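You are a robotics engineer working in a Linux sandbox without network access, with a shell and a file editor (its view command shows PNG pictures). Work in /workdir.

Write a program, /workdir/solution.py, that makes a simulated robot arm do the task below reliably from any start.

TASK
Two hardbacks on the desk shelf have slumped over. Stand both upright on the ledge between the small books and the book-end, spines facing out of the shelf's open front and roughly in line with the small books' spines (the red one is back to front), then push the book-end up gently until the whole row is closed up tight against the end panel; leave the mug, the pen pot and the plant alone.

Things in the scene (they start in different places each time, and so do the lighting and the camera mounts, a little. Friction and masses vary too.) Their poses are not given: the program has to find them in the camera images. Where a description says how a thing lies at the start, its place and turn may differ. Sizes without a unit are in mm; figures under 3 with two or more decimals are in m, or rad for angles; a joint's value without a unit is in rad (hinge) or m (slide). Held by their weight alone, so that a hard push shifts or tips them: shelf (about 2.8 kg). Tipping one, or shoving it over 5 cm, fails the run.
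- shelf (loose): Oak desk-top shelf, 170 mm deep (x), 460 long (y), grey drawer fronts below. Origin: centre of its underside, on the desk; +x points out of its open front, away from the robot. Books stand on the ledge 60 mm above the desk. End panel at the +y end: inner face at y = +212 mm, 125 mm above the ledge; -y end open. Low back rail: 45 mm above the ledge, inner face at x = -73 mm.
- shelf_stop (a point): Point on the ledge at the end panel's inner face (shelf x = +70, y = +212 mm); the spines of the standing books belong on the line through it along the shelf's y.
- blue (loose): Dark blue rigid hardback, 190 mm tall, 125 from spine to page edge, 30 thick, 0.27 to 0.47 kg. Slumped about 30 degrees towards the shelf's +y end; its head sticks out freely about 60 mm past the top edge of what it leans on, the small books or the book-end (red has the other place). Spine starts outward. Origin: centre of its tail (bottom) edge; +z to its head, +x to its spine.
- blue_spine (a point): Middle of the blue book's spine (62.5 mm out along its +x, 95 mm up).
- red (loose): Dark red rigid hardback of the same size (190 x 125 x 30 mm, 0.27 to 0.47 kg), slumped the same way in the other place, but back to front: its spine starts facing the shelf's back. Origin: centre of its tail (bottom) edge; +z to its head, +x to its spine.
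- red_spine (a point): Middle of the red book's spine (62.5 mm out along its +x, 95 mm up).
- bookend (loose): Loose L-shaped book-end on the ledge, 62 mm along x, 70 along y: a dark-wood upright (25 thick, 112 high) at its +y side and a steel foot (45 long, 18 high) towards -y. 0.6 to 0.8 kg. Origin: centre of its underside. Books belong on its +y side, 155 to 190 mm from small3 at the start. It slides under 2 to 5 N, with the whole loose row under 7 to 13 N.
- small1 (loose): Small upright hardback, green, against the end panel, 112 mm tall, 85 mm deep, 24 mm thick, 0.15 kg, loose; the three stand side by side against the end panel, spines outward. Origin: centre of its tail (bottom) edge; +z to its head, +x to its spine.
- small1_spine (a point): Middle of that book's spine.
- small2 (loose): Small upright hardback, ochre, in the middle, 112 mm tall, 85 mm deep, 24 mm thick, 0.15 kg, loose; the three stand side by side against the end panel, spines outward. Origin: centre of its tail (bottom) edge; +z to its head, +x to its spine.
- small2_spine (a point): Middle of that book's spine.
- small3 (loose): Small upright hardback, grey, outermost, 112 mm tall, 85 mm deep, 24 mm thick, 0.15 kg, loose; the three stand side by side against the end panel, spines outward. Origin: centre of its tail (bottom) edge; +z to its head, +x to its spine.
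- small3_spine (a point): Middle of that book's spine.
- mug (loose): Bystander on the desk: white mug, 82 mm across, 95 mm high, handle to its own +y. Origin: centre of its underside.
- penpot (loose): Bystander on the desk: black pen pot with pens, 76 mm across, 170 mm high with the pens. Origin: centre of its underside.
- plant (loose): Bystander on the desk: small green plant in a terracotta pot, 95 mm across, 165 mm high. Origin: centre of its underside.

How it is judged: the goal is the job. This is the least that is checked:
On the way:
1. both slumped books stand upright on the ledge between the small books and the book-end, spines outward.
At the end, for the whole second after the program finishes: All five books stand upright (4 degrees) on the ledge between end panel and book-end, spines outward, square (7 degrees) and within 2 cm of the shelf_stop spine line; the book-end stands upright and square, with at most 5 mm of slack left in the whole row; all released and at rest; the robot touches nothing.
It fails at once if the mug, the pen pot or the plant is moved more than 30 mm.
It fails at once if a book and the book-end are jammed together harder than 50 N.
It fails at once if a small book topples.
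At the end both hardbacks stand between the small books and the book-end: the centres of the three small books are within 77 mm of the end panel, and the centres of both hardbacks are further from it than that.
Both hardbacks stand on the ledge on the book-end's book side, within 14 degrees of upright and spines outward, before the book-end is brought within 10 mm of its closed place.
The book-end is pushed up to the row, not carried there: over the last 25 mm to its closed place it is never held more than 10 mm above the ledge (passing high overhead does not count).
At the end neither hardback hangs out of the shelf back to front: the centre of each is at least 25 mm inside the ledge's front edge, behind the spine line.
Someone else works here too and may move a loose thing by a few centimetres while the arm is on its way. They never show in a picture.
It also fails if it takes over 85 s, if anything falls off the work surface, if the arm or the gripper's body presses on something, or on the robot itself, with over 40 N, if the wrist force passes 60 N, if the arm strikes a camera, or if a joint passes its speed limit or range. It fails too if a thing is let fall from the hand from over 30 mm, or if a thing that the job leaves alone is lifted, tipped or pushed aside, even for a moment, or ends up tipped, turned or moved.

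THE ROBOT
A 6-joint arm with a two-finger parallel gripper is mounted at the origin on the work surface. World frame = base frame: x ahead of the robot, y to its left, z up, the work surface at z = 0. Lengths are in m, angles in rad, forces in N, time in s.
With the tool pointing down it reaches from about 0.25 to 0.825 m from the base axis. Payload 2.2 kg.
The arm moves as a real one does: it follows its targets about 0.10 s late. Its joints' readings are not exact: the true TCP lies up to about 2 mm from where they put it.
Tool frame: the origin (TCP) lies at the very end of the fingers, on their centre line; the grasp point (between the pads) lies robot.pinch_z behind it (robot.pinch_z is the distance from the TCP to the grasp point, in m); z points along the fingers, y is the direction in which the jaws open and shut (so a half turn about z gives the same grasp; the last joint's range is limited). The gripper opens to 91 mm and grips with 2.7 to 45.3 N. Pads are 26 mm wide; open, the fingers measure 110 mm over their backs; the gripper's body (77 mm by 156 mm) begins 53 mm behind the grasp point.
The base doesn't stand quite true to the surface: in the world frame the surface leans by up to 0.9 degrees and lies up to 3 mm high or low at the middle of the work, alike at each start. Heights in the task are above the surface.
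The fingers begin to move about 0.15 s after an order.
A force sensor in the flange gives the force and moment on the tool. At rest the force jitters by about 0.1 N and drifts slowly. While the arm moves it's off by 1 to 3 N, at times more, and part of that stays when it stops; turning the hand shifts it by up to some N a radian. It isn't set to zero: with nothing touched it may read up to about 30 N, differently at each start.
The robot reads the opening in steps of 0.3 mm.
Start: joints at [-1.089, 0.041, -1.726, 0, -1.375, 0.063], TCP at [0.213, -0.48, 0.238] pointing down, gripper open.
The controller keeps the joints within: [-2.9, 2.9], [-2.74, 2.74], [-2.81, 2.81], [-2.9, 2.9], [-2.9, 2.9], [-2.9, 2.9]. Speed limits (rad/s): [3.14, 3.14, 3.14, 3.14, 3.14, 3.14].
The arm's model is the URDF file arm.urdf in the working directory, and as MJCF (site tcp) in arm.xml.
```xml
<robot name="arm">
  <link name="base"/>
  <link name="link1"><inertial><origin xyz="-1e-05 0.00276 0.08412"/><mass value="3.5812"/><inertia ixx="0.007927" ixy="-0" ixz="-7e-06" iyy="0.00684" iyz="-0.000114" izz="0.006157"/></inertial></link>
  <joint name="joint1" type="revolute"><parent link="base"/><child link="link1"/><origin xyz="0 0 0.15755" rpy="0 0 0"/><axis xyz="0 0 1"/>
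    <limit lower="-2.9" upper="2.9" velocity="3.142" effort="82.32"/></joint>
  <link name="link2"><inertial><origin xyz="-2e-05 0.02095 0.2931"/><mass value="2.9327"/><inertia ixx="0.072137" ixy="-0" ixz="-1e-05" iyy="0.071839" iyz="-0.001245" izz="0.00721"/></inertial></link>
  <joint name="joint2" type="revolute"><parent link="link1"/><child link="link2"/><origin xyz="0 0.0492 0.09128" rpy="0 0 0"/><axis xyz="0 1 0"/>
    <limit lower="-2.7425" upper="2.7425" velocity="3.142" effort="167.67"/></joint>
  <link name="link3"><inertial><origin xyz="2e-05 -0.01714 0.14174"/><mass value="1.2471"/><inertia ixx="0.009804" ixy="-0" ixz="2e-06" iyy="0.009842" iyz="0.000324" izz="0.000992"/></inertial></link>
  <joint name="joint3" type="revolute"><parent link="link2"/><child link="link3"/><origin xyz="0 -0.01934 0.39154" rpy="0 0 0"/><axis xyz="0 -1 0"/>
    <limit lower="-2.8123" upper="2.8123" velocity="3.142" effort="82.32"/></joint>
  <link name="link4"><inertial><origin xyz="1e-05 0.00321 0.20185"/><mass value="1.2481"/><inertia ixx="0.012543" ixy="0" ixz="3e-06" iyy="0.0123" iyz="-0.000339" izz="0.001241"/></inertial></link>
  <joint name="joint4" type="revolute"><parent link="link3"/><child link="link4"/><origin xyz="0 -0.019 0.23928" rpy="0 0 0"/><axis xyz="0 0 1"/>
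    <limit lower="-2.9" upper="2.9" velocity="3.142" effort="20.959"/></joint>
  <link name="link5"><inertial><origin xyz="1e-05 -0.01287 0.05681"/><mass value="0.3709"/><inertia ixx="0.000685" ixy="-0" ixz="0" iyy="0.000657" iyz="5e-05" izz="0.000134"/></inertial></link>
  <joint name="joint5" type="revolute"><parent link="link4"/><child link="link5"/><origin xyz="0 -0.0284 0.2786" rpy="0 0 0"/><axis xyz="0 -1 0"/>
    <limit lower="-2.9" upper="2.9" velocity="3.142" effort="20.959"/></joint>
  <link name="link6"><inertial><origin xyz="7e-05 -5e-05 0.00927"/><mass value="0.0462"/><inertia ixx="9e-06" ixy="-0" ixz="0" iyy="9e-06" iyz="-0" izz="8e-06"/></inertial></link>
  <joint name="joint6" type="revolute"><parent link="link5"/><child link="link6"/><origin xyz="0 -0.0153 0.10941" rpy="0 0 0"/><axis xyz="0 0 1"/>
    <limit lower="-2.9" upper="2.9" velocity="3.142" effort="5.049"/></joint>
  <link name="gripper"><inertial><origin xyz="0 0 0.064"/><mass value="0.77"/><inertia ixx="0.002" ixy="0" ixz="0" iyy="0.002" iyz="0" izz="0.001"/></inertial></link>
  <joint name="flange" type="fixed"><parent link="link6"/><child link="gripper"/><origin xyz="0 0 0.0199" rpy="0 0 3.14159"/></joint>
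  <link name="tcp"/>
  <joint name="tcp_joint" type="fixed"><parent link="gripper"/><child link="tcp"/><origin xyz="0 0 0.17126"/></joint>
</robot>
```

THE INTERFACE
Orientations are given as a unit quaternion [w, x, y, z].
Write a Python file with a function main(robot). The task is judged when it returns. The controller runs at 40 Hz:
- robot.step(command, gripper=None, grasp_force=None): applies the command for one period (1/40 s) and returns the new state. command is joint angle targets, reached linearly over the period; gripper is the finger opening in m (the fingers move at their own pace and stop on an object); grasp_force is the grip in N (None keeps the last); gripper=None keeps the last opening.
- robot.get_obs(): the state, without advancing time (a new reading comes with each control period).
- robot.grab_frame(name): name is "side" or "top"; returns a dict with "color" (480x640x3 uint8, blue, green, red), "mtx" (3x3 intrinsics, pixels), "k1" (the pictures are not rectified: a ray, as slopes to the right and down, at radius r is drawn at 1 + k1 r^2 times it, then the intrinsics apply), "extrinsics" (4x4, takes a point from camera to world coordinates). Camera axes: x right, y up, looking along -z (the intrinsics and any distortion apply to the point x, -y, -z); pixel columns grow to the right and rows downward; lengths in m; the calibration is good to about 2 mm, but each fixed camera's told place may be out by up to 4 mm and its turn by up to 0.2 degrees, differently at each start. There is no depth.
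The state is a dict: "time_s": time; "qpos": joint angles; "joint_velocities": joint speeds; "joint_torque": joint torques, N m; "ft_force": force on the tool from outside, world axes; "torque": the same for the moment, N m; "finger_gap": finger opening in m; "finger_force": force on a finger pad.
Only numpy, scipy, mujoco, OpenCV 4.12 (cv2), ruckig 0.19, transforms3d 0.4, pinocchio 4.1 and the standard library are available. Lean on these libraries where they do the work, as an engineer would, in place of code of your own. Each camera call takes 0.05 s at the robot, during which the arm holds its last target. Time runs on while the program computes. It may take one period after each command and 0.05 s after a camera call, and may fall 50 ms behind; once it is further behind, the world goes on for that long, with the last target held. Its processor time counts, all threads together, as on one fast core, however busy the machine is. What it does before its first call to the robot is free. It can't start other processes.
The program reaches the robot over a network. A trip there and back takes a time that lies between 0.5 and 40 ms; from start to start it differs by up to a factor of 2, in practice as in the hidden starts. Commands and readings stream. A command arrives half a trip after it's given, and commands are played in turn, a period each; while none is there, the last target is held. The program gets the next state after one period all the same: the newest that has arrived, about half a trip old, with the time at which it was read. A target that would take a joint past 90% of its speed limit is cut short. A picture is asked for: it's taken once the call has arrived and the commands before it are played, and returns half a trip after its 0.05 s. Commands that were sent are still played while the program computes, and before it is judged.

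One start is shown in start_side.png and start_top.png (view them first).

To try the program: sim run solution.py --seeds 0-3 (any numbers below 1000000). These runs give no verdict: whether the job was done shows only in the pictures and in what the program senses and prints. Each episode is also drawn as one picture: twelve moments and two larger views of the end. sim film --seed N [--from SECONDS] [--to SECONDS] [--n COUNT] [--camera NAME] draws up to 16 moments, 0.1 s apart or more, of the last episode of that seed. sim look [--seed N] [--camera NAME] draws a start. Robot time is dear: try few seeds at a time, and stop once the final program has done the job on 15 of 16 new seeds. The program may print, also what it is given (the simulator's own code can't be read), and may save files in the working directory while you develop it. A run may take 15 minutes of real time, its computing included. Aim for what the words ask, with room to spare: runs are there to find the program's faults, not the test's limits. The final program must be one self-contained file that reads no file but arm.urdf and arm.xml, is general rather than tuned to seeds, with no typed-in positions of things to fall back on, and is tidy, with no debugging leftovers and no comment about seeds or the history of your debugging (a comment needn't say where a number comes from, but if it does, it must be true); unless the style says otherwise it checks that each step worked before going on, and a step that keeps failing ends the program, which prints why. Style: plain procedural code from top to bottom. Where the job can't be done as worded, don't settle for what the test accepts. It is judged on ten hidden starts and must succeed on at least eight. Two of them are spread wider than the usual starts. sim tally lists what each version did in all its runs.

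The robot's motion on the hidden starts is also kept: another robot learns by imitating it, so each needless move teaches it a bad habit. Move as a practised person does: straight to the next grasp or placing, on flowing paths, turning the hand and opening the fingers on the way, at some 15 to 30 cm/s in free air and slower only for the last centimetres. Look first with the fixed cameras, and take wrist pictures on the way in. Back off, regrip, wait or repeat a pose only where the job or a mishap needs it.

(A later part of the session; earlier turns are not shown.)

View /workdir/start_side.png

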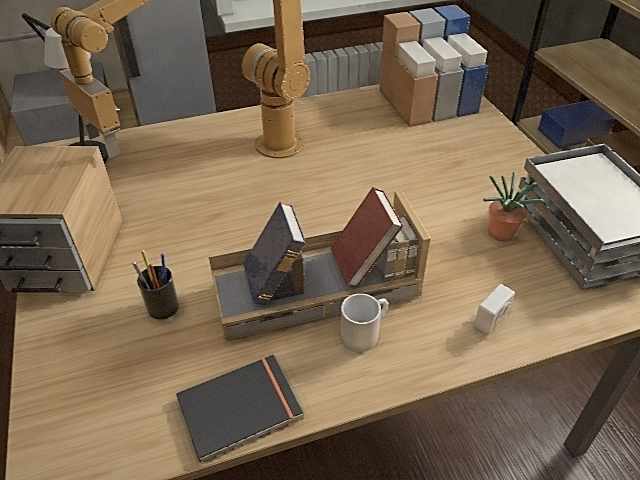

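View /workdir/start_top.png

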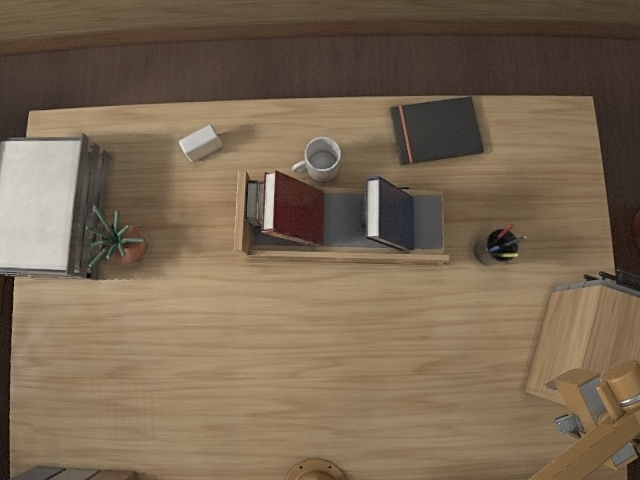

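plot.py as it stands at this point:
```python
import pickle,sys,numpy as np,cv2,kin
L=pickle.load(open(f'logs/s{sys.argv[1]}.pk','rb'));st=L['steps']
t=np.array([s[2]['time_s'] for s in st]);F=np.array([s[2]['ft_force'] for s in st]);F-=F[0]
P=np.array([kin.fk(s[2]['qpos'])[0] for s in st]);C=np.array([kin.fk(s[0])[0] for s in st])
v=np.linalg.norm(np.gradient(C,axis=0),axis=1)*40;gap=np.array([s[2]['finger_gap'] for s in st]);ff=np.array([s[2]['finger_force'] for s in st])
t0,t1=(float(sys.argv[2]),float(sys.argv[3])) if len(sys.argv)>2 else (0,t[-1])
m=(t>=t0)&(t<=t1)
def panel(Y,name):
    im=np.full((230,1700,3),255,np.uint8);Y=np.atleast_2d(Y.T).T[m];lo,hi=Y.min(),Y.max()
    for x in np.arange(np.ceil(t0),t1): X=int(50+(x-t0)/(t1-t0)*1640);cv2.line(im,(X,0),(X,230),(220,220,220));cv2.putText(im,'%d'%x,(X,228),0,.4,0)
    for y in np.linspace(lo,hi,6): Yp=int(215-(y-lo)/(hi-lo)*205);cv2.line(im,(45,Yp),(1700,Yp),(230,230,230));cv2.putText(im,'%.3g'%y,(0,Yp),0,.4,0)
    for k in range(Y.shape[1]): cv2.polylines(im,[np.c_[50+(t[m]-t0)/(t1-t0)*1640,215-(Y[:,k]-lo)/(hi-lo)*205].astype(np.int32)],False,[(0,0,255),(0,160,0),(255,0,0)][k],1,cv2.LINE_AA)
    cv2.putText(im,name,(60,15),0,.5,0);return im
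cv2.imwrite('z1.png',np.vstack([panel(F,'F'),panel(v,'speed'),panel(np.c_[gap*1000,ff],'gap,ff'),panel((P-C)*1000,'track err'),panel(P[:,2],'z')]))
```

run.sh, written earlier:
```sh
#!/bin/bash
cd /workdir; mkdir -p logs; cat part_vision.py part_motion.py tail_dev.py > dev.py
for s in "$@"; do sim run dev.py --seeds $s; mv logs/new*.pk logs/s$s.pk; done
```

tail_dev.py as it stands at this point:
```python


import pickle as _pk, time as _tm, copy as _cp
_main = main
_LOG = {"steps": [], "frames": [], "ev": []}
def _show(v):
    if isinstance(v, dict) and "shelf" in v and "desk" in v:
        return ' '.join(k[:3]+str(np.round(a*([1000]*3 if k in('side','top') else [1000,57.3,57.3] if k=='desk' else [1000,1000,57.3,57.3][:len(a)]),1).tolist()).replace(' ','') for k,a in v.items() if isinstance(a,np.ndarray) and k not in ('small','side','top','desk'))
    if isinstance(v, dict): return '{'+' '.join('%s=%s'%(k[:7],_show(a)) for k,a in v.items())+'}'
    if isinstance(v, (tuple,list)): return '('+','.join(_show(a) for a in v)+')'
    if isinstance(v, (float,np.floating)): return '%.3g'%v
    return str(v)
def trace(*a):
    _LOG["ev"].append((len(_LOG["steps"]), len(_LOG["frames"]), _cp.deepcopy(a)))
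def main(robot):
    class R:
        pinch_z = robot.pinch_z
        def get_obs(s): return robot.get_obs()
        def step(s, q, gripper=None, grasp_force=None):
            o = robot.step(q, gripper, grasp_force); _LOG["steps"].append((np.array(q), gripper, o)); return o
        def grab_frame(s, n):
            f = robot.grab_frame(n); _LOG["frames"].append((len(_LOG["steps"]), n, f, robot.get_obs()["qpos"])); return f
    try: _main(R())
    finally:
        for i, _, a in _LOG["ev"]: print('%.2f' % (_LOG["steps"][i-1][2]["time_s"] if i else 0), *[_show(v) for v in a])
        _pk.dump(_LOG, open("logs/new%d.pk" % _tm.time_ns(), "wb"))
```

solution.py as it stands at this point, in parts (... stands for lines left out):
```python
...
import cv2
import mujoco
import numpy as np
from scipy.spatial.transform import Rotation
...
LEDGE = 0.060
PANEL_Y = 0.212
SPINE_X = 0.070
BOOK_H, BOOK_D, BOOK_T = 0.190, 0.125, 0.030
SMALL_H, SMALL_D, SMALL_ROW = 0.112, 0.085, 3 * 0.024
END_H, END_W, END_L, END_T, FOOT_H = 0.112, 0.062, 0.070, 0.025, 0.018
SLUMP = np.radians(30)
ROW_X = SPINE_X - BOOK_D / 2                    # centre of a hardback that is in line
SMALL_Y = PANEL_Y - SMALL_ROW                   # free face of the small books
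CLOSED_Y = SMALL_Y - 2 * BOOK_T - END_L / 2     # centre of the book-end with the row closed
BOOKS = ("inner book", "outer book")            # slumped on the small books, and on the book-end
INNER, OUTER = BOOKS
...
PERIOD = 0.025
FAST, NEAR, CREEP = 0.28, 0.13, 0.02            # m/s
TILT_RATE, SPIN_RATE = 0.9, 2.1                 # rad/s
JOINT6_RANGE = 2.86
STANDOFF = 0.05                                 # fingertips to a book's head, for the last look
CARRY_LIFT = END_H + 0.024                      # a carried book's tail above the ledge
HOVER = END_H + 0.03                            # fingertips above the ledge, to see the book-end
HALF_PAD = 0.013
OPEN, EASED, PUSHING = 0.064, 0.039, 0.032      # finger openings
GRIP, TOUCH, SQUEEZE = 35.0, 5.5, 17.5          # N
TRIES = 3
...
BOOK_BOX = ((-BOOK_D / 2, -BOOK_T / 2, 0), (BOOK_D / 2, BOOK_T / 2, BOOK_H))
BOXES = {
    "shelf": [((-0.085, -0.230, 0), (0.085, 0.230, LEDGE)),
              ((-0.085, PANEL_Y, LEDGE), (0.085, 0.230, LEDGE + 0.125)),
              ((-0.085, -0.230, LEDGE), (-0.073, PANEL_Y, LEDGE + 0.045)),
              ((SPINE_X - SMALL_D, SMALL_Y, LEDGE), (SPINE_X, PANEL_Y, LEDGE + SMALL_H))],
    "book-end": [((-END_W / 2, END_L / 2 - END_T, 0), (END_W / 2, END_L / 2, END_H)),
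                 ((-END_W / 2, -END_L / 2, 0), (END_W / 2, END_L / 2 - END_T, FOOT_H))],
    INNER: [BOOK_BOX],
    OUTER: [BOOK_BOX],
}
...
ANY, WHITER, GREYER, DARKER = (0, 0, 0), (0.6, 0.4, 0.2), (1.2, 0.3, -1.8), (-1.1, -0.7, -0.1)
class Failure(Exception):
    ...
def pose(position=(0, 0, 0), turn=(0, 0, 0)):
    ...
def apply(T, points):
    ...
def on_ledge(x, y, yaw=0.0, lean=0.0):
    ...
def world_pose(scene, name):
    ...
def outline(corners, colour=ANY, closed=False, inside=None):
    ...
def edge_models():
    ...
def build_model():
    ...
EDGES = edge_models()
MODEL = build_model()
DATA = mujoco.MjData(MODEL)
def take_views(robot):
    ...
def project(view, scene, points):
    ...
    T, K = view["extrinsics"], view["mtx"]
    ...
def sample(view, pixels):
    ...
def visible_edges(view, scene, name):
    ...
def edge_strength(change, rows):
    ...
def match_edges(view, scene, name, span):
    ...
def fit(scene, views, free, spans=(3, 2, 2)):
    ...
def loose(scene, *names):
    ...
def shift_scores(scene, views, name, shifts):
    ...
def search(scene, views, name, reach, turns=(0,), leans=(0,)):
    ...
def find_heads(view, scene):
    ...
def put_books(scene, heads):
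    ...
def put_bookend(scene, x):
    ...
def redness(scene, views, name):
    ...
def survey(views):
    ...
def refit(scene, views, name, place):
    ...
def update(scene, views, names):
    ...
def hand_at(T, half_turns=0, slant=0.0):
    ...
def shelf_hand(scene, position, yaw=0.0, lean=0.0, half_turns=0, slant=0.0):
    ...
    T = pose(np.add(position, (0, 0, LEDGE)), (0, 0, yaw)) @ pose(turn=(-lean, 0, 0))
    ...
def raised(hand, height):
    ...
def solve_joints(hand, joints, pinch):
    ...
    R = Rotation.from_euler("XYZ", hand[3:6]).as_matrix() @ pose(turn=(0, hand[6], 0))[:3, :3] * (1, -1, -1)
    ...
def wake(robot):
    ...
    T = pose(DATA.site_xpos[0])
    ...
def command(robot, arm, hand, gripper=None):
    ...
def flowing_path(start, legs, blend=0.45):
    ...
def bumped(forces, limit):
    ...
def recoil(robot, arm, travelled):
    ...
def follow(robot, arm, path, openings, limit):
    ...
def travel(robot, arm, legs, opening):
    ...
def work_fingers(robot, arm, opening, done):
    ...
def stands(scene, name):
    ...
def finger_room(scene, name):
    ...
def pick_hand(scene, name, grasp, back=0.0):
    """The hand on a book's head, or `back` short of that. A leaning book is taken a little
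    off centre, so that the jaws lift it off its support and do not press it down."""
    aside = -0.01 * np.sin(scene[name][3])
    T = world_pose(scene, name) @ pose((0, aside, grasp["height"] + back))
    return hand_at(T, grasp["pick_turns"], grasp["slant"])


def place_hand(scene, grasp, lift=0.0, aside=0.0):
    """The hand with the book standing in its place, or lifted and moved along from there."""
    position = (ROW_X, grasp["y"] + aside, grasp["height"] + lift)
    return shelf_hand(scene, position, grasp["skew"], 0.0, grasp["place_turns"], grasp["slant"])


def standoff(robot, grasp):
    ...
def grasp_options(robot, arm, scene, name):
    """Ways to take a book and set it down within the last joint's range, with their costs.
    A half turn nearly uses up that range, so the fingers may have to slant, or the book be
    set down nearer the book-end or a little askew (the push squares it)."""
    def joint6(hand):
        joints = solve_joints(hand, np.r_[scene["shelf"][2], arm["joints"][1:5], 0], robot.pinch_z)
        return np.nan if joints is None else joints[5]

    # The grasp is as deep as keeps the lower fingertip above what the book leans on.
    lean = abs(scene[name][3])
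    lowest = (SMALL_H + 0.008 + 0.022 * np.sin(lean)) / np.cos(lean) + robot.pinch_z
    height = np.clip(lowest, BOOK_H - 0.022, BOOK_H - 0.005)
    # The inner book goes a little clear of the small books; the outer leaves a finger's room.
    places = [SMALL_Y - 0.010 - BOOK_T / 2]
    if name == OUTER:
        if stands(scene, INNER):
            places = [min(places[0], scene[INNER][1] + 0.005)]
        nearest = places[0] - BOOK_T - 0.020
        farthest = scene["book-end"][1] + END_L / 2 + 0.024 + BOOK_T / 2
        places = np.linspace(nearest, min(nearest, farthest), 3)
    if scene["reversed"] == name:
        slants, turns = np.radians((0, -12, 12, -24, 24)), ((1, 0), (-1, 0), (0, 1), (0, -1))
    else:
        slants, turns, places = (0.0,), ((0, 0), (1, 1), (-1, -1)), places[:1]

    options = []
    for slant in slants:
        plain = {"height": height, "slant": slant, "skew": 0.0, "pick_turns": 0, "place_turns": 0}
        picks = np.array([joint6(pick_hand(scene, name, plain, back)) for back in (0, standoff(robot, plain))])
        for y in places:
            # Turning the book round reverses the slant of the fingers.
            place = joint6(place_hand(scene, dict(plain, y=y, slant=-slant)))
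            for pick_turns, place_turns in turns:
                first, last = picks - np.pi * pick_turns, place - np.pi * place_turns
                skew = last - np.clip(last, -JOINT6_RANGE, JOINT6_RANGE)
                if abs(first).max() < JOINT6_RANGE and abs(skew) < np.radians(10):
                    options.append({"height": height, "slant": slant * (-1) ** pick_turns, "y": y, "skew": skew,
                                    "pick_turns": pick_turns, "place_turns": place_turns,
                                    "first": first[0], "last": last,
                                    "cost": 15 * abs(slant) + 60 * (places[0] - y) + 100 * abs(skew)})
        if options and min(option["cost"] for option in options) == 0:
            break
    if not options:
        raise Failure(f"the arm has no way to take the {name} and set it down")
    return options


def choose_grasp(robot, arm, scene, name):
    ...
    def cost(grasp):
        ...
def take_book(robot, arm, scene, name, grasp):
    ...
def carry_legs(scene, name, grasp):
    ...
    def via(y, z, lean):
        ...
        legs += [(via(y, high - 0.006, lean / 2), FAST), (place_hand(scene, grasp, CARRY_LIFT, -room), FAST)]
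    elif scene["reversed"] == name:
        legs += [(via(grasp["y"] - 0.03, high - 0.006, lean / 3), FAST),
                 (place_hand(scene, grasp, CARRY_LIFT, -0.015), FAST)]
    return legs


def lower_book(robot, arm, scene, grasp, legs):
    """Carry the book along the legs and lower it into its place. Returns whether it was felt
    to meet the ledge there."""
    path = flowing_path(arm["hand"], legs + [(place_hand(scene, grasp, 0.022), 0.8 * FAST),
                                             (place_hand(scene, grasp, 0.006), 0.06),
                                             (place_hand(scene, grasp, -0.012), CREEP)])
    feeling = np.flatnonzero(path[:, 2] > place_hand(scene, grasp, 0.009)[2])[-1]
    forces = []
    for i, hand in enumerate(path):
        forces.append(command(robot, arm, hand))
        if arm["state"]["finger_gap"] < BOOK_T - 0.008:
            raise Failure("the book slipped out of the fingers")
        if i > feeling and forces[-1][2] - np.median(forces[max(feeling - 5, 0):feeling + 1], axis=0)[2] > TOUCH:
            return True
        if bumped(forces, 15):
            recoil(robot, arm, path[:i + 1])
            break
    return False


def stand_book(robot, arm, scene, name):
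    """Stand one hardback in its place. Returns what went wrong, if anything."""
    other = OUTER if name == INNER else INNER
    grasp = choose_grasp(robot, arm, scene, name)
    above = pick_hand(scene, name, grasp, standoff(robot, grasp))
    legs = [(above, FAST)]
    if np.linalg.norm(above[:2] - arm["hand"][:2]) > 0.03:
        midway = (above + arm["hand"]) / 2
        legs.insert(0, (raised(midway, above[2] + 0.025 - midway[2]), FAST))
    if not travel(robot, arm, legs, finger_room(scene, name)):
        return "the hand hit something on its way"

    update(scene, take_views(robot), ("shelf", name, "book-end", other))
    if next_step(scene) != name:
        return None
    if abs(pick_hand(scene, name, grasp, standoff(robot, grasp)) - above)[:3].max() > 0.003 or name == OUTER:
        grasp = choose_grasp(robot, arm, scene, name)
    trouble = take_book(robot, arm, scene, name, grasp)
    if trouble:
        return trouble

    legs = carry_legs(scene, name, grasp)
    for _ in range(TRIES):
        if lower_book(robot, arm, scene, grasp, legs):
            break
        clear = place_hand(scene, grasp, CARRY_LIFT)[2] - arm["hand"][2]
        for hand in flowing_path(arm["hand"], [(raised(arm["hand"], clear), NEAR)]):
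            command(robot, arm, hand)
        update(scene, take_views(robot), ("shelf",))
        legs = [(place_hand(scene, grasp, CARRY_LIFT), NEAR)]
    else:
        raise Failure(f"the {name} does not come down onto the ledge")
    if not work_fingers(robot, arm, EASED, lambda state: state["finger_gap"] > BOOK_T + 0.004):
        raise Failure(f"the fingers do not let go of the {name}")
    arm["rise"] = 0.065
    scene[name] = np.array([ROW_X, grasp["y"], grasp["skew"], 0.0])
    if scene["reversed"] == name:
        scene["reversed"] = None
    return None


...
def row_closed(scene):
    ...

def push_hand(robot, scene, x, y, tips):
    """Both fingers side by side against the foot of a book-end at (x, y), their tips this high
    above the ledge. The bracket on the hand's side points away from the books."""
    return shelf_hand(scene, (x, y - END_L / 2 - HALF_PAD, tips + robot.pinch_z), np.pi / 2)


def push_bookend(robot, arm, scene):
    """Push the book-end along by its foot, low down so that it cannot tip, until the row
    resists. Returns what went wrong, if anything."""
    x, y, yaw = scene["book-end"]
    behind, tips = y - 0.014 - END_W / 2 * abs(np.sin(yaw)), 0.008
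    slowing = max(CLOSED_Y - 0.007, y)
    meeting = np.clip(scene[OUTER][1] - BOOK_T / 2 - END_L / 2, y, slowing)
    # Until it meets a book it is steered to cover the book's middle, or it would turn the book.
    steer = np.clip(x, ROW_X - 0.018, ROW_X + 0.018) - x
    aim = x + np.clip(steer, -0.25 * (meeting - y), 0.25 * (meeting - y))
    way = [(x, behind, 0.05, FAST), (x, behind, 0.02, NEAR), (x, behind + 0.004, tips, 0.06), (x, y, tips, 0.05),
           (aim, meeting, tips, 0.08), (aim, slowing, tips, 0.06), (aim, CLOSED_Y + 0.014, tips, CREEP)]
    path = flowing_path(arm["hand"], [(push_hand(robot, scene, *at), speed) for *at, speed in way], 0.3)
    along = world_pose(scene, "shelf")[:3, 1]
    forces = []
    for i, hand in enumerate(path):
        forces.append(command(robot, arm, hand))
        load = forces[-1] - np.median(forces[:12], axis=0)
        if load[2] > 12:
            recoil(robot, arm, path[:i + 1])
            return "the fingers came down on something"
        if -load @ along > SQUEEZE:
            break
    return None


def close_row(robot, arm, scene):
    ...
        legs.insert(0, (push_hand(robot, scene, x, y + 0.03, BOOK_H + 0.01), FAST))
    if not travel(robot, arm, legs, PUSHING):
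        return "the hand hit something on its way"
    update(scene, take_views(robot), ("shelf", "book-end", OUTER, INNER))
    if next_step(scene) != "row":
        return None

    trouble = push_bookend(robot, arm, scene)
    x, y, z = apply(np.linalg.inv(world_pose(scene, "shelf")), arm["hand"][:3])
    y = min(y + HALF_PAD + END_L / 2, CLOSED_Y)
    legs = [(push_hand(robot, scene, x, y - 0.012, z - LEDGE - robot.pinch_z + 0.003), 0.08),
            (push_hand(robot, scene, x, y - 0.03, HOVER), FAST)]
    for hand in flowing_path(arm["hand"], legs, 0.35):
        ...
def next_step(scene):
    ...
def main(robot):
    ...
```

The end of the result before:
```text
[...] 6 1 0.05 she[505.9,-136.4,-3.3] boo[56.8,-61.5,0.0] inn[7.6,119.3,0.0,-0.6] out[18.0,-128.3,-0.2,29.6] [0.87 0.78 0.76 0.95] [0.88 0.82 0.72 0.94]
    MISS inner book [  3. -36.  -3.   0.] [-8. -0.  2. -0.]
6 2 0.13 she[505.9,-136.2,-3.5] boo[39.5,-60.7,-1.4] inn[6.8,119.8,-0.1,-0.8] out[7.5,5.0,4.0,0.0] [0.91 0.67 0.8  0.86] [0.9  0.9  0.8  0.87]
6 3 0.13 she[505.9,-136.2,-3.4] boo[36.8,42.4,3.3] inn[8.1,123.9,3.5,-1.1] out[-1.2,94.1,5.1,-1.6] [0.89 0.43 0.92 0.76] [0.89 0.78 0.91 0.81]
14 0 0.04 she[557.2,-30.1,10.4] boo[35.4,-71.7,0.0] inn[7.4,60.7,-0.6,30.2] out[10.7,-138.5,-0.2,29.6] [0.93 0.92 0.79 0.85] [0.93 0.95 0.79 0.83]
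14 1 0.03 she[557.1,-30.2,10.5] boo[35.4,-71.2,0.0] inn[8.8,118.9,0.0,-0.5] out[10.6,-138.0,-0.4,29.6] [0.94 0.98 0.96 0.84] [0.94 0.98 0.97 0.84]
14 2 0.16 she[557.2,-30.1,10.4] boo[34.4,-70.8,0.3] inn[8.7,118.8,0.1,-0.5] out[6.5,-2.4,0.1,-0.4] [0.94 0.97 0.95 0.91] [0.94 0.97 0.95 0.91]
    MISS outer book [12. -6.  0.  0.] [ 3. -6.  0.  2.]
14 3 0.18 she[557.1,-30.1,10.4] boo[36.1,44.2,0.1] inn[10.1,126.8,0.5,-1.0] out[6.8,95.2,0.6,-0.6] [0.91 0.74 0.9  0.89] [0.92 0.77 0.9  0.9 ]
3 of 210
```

```bash
cd /workdir; cat > tail_dev.py <<'E'


import pickle as _pk, time as _tm, copy as _cp
_main = main
_LOG = {"steps": [], "frames": [], "ev": []}
def _show(v):
    if isinstance(v, dict) and "desk" in v:
        return ' '.join(k[:3]+str(np.round(v[k]*([1000,1000,57.3,57.3][:len(v[k])]),1).tolist()).replace(' ','') for k in BOXES)
    if isinstance(v, dict): return '%d>%d sl%.0f y%.0f sk%.1f h%.0f'%(v['pick_turns'],v['place_turns'],np.degrees(v['slant']),v['y']*1e3,np.degrees(v['skew']),v['height']*1e3)
    if isinstance(v, (float,np.floating)): return '%.3g'%v
    return str(v)
def trace(*a): _LOG["ev"].append((len(_LOG["steps"]), len(_LOG["frames"]), _cp.deepcopy(a)))
def _wrap(n, after):
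    f = globals()[n]
    def g(*a):
        r = f(*a); after(r, *a); return r
    globals()[n] = g
_wrap("survey", lambda r, v: trace("survey", r, r["reversed"]))
_wrap("update", lambda r, sc, v, n: trace("look", sc))
_wrap("take_book", lambda r, ro, arm, sc, n, g: trace("took", g, arm["state"]["finger_gap"], r))
_wrap("lower_book", lambda r, ro, arm, sc, g, l: trace("touch", r, 1e3*(arm["hand"][2]-place_hand(sc, g)[2])))
_wrap("push_bookend", lambda r, ro, arm, sc: trace("pushed", r, 1e3*(apply(np.linalg.inv(world_pose(sc, "shelf")), arm["hand"][:3])[1]+HALF_PAD+END_L/2-CLOSED_Y)))
def main(robot):
    class R:
        pinch_z = robot.pinch_z
        def get_obs(s): return robot.get_obs()
        def step(s, q, gripper=None, grasp_force=None):
            o = robot.step(q, gripper, grasp_force); _LOG["steps"].append((np.array(q), gripper, o)); return o
        def grab_frame(s, n):
            f = robot.grab_frame(n); _LOG["frames"].append((len(_LOG["steps"]), n, f, robot.get_obs()["qpos"])); return f
    try: _main(R())
    finally:
        for i, _, a in _LOG["ev"]: print('%.2f' % (_LOG["steps"][i-1][2]["time_s"] if i else 0), *[_show(v) for v in a])
        _pk.dump(_LOG, open("logs/new%d.pk" % _tm.time_ns(), "wb"))
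E
mkdir -p old; cp logs/* old/; sed -i 's/cat part_vision.py part_motion.py tail_dev.py/cat solution.py tail_dev.py $EXTRA/' run.sh; sed -i 's/S.make_view/t1.mv/' ov.py; ./run.sh 6 10 17; python3 plot.py 6
```

View /workdir/z1.png

```text
seed 6: ran (22.17 s, 0.33 s of it while the program computed)
  peaks (forces smoothed over 0.04 s; joint_speed as a share of its limit): {'wrist_N': 19.45, 'joint_speed': 0.78}
  printed:
    Done: both hardbacks stand in line and the row is closed.
    0.00 survey she[506.1,-136.3,-3.4] boo[38.8,-61.5,0.0] inn[1.7,61.4,-0.4,29.9] out[17.8,-128.2,-0.0,29.6] outer book
    2.92 look she[506.1,-136.4,-3.4] boo[38.8,-61.5,0.0] inn[1.7,61.4,-0.5,29.9] out[17.7,-128.2,0.0,29.7]
    4.32 took 0>0 sl0 y115 sk0.0 h168 0.03 None
    5.94 touch True -1.74
    7.74 look she[505.9,-136.4,-3.3] boo[38.8,-61.5,0.0] inn[8.7,117.8,0.4,-0.6] out[18.0,-128.3,-0.2,29.7]
    9.14 took 0>-1 sl24 y13 sk5.0 h168 0.03 None
    12.64 touch True -2.42
    16.17 look she[505.9,-136.3,-3.5] boo[39.6,-60.7,-1.2] inn[7.1,118.6,0.4,-0.8] out[7.5,8.8,4.3,-0.2]
    19.62 pushed None 4.65
    20.64 look she[505.8,-136.2,-3.4] boo[37.5,44.6,-1.0] inn[6.9,127.4,-0.0,-1.1] out[8.2,96.2,-0.1,-0.7]
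seed 6 drawn, picture: /workdir/pics/film_32_6.png
1 run
seed 10: ran (21.81 s, 0.44 s of it while the program computed)
  peaks (forces smoothed over 0.04 s; joint_speed as a share of its limit): {'wrist_N': 23.58, 'joint_speed': 0.68}
  printed:
    Stopped: the book-end cannot be made out.
    0.00 survey she[486.3,31.9,-10.2] boo[35.5,-61.6,0.0] inn[9.3,60.9,-0.4,29.9] out[17.5,-128.5,-0.2,29.7] inner book
    3.47 look she[486.3,31.9,-10.1] boo[35.5,-61.6,0.0] inn[9.3,60.6,-0.3,30.1] out[17.5,-128.4,-0.2,29.7]
    4.88 took 0>1 sl0 y115 sk0.0 h168 0.03 None
    8.38 touch True -0.706
    10.01 look she[486.1,31.9,-10.1] boo[35.5,-61.4,0.0] inn[9.2,116.2,0.3,-0.6] out[17.6,-128.4,-0.2,29.7]
    11.40 took 1>1 sl-0 y65 sk0.0 h168 0.03 None
    13.75 touch True -1.08
    15.82 look she[486.2,32.0,-10.2] boo[37.4,-61.7,-1.1] inn[8.9,117.1,0.0,-0.9] out[8.0,68.4,-0.2,-0.3]
    19.23 pushed the fingers came down on something -1.2
seed 10 drawn, picture: /workdir/pics/film_33_10.png
1 run
seed 17: ran (20.87 s, 0.42 s of it while the program computed)
  peaks (forces smoothed over 0.04 s; joint_speed as a share of its limit): {'wrist_N': 19.94, 'joint_speed': 0.78}
  printed:
    Done: both hardbacks stand in line and the row is closed.
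    0.00 survey she[552.2,13.9,-3.7] boo[41.8,-61.5,0.0] inn[5.6,61.6,-0.4,29.9] out[14.8,-128.1,-0.1,29.6] outer book
    3.58 look she[552.2,13.8,-3.7] boo[41.8,-61.5,0.0] inn[5.8,61.5,-0.5,30.0] out[15.0,-128.2,-0.0,29.7]
    5.00 took 1>1 sl-0 y115 sk0.0 h168 0.03 None
    6.60 touch True -1.2
    8.22 look she[552.2,13.6,-3.7] boo[41.8,-61.1,0.0] inn[8.8,117.3,0.5,-0.5] out[15.1,-128.0,0.0,29.7]
    9.62 took 1>0 sl-0 y65 sk0.0 h168 0.03 None
    13.07 touch True -0.407
    15.14 look she[552.1,13.9,-3.7] boo[39.7,-60.4,-1.0] inn[8.3,117.5,0.1,-0.7] out[3.4,65.4,0.3,-0.3]
    18.34 pushed None 4.28
    19.37 look she[552.1,13.9,-3.7] boo[26.0,44.9,0.7] inn[8.4,125.5,0.2,-0.5] out[1.9,95.9,0.2,-0.6]
seed 17 drawn, picture: /workdir/pics/film_34_17.png
1 run
```

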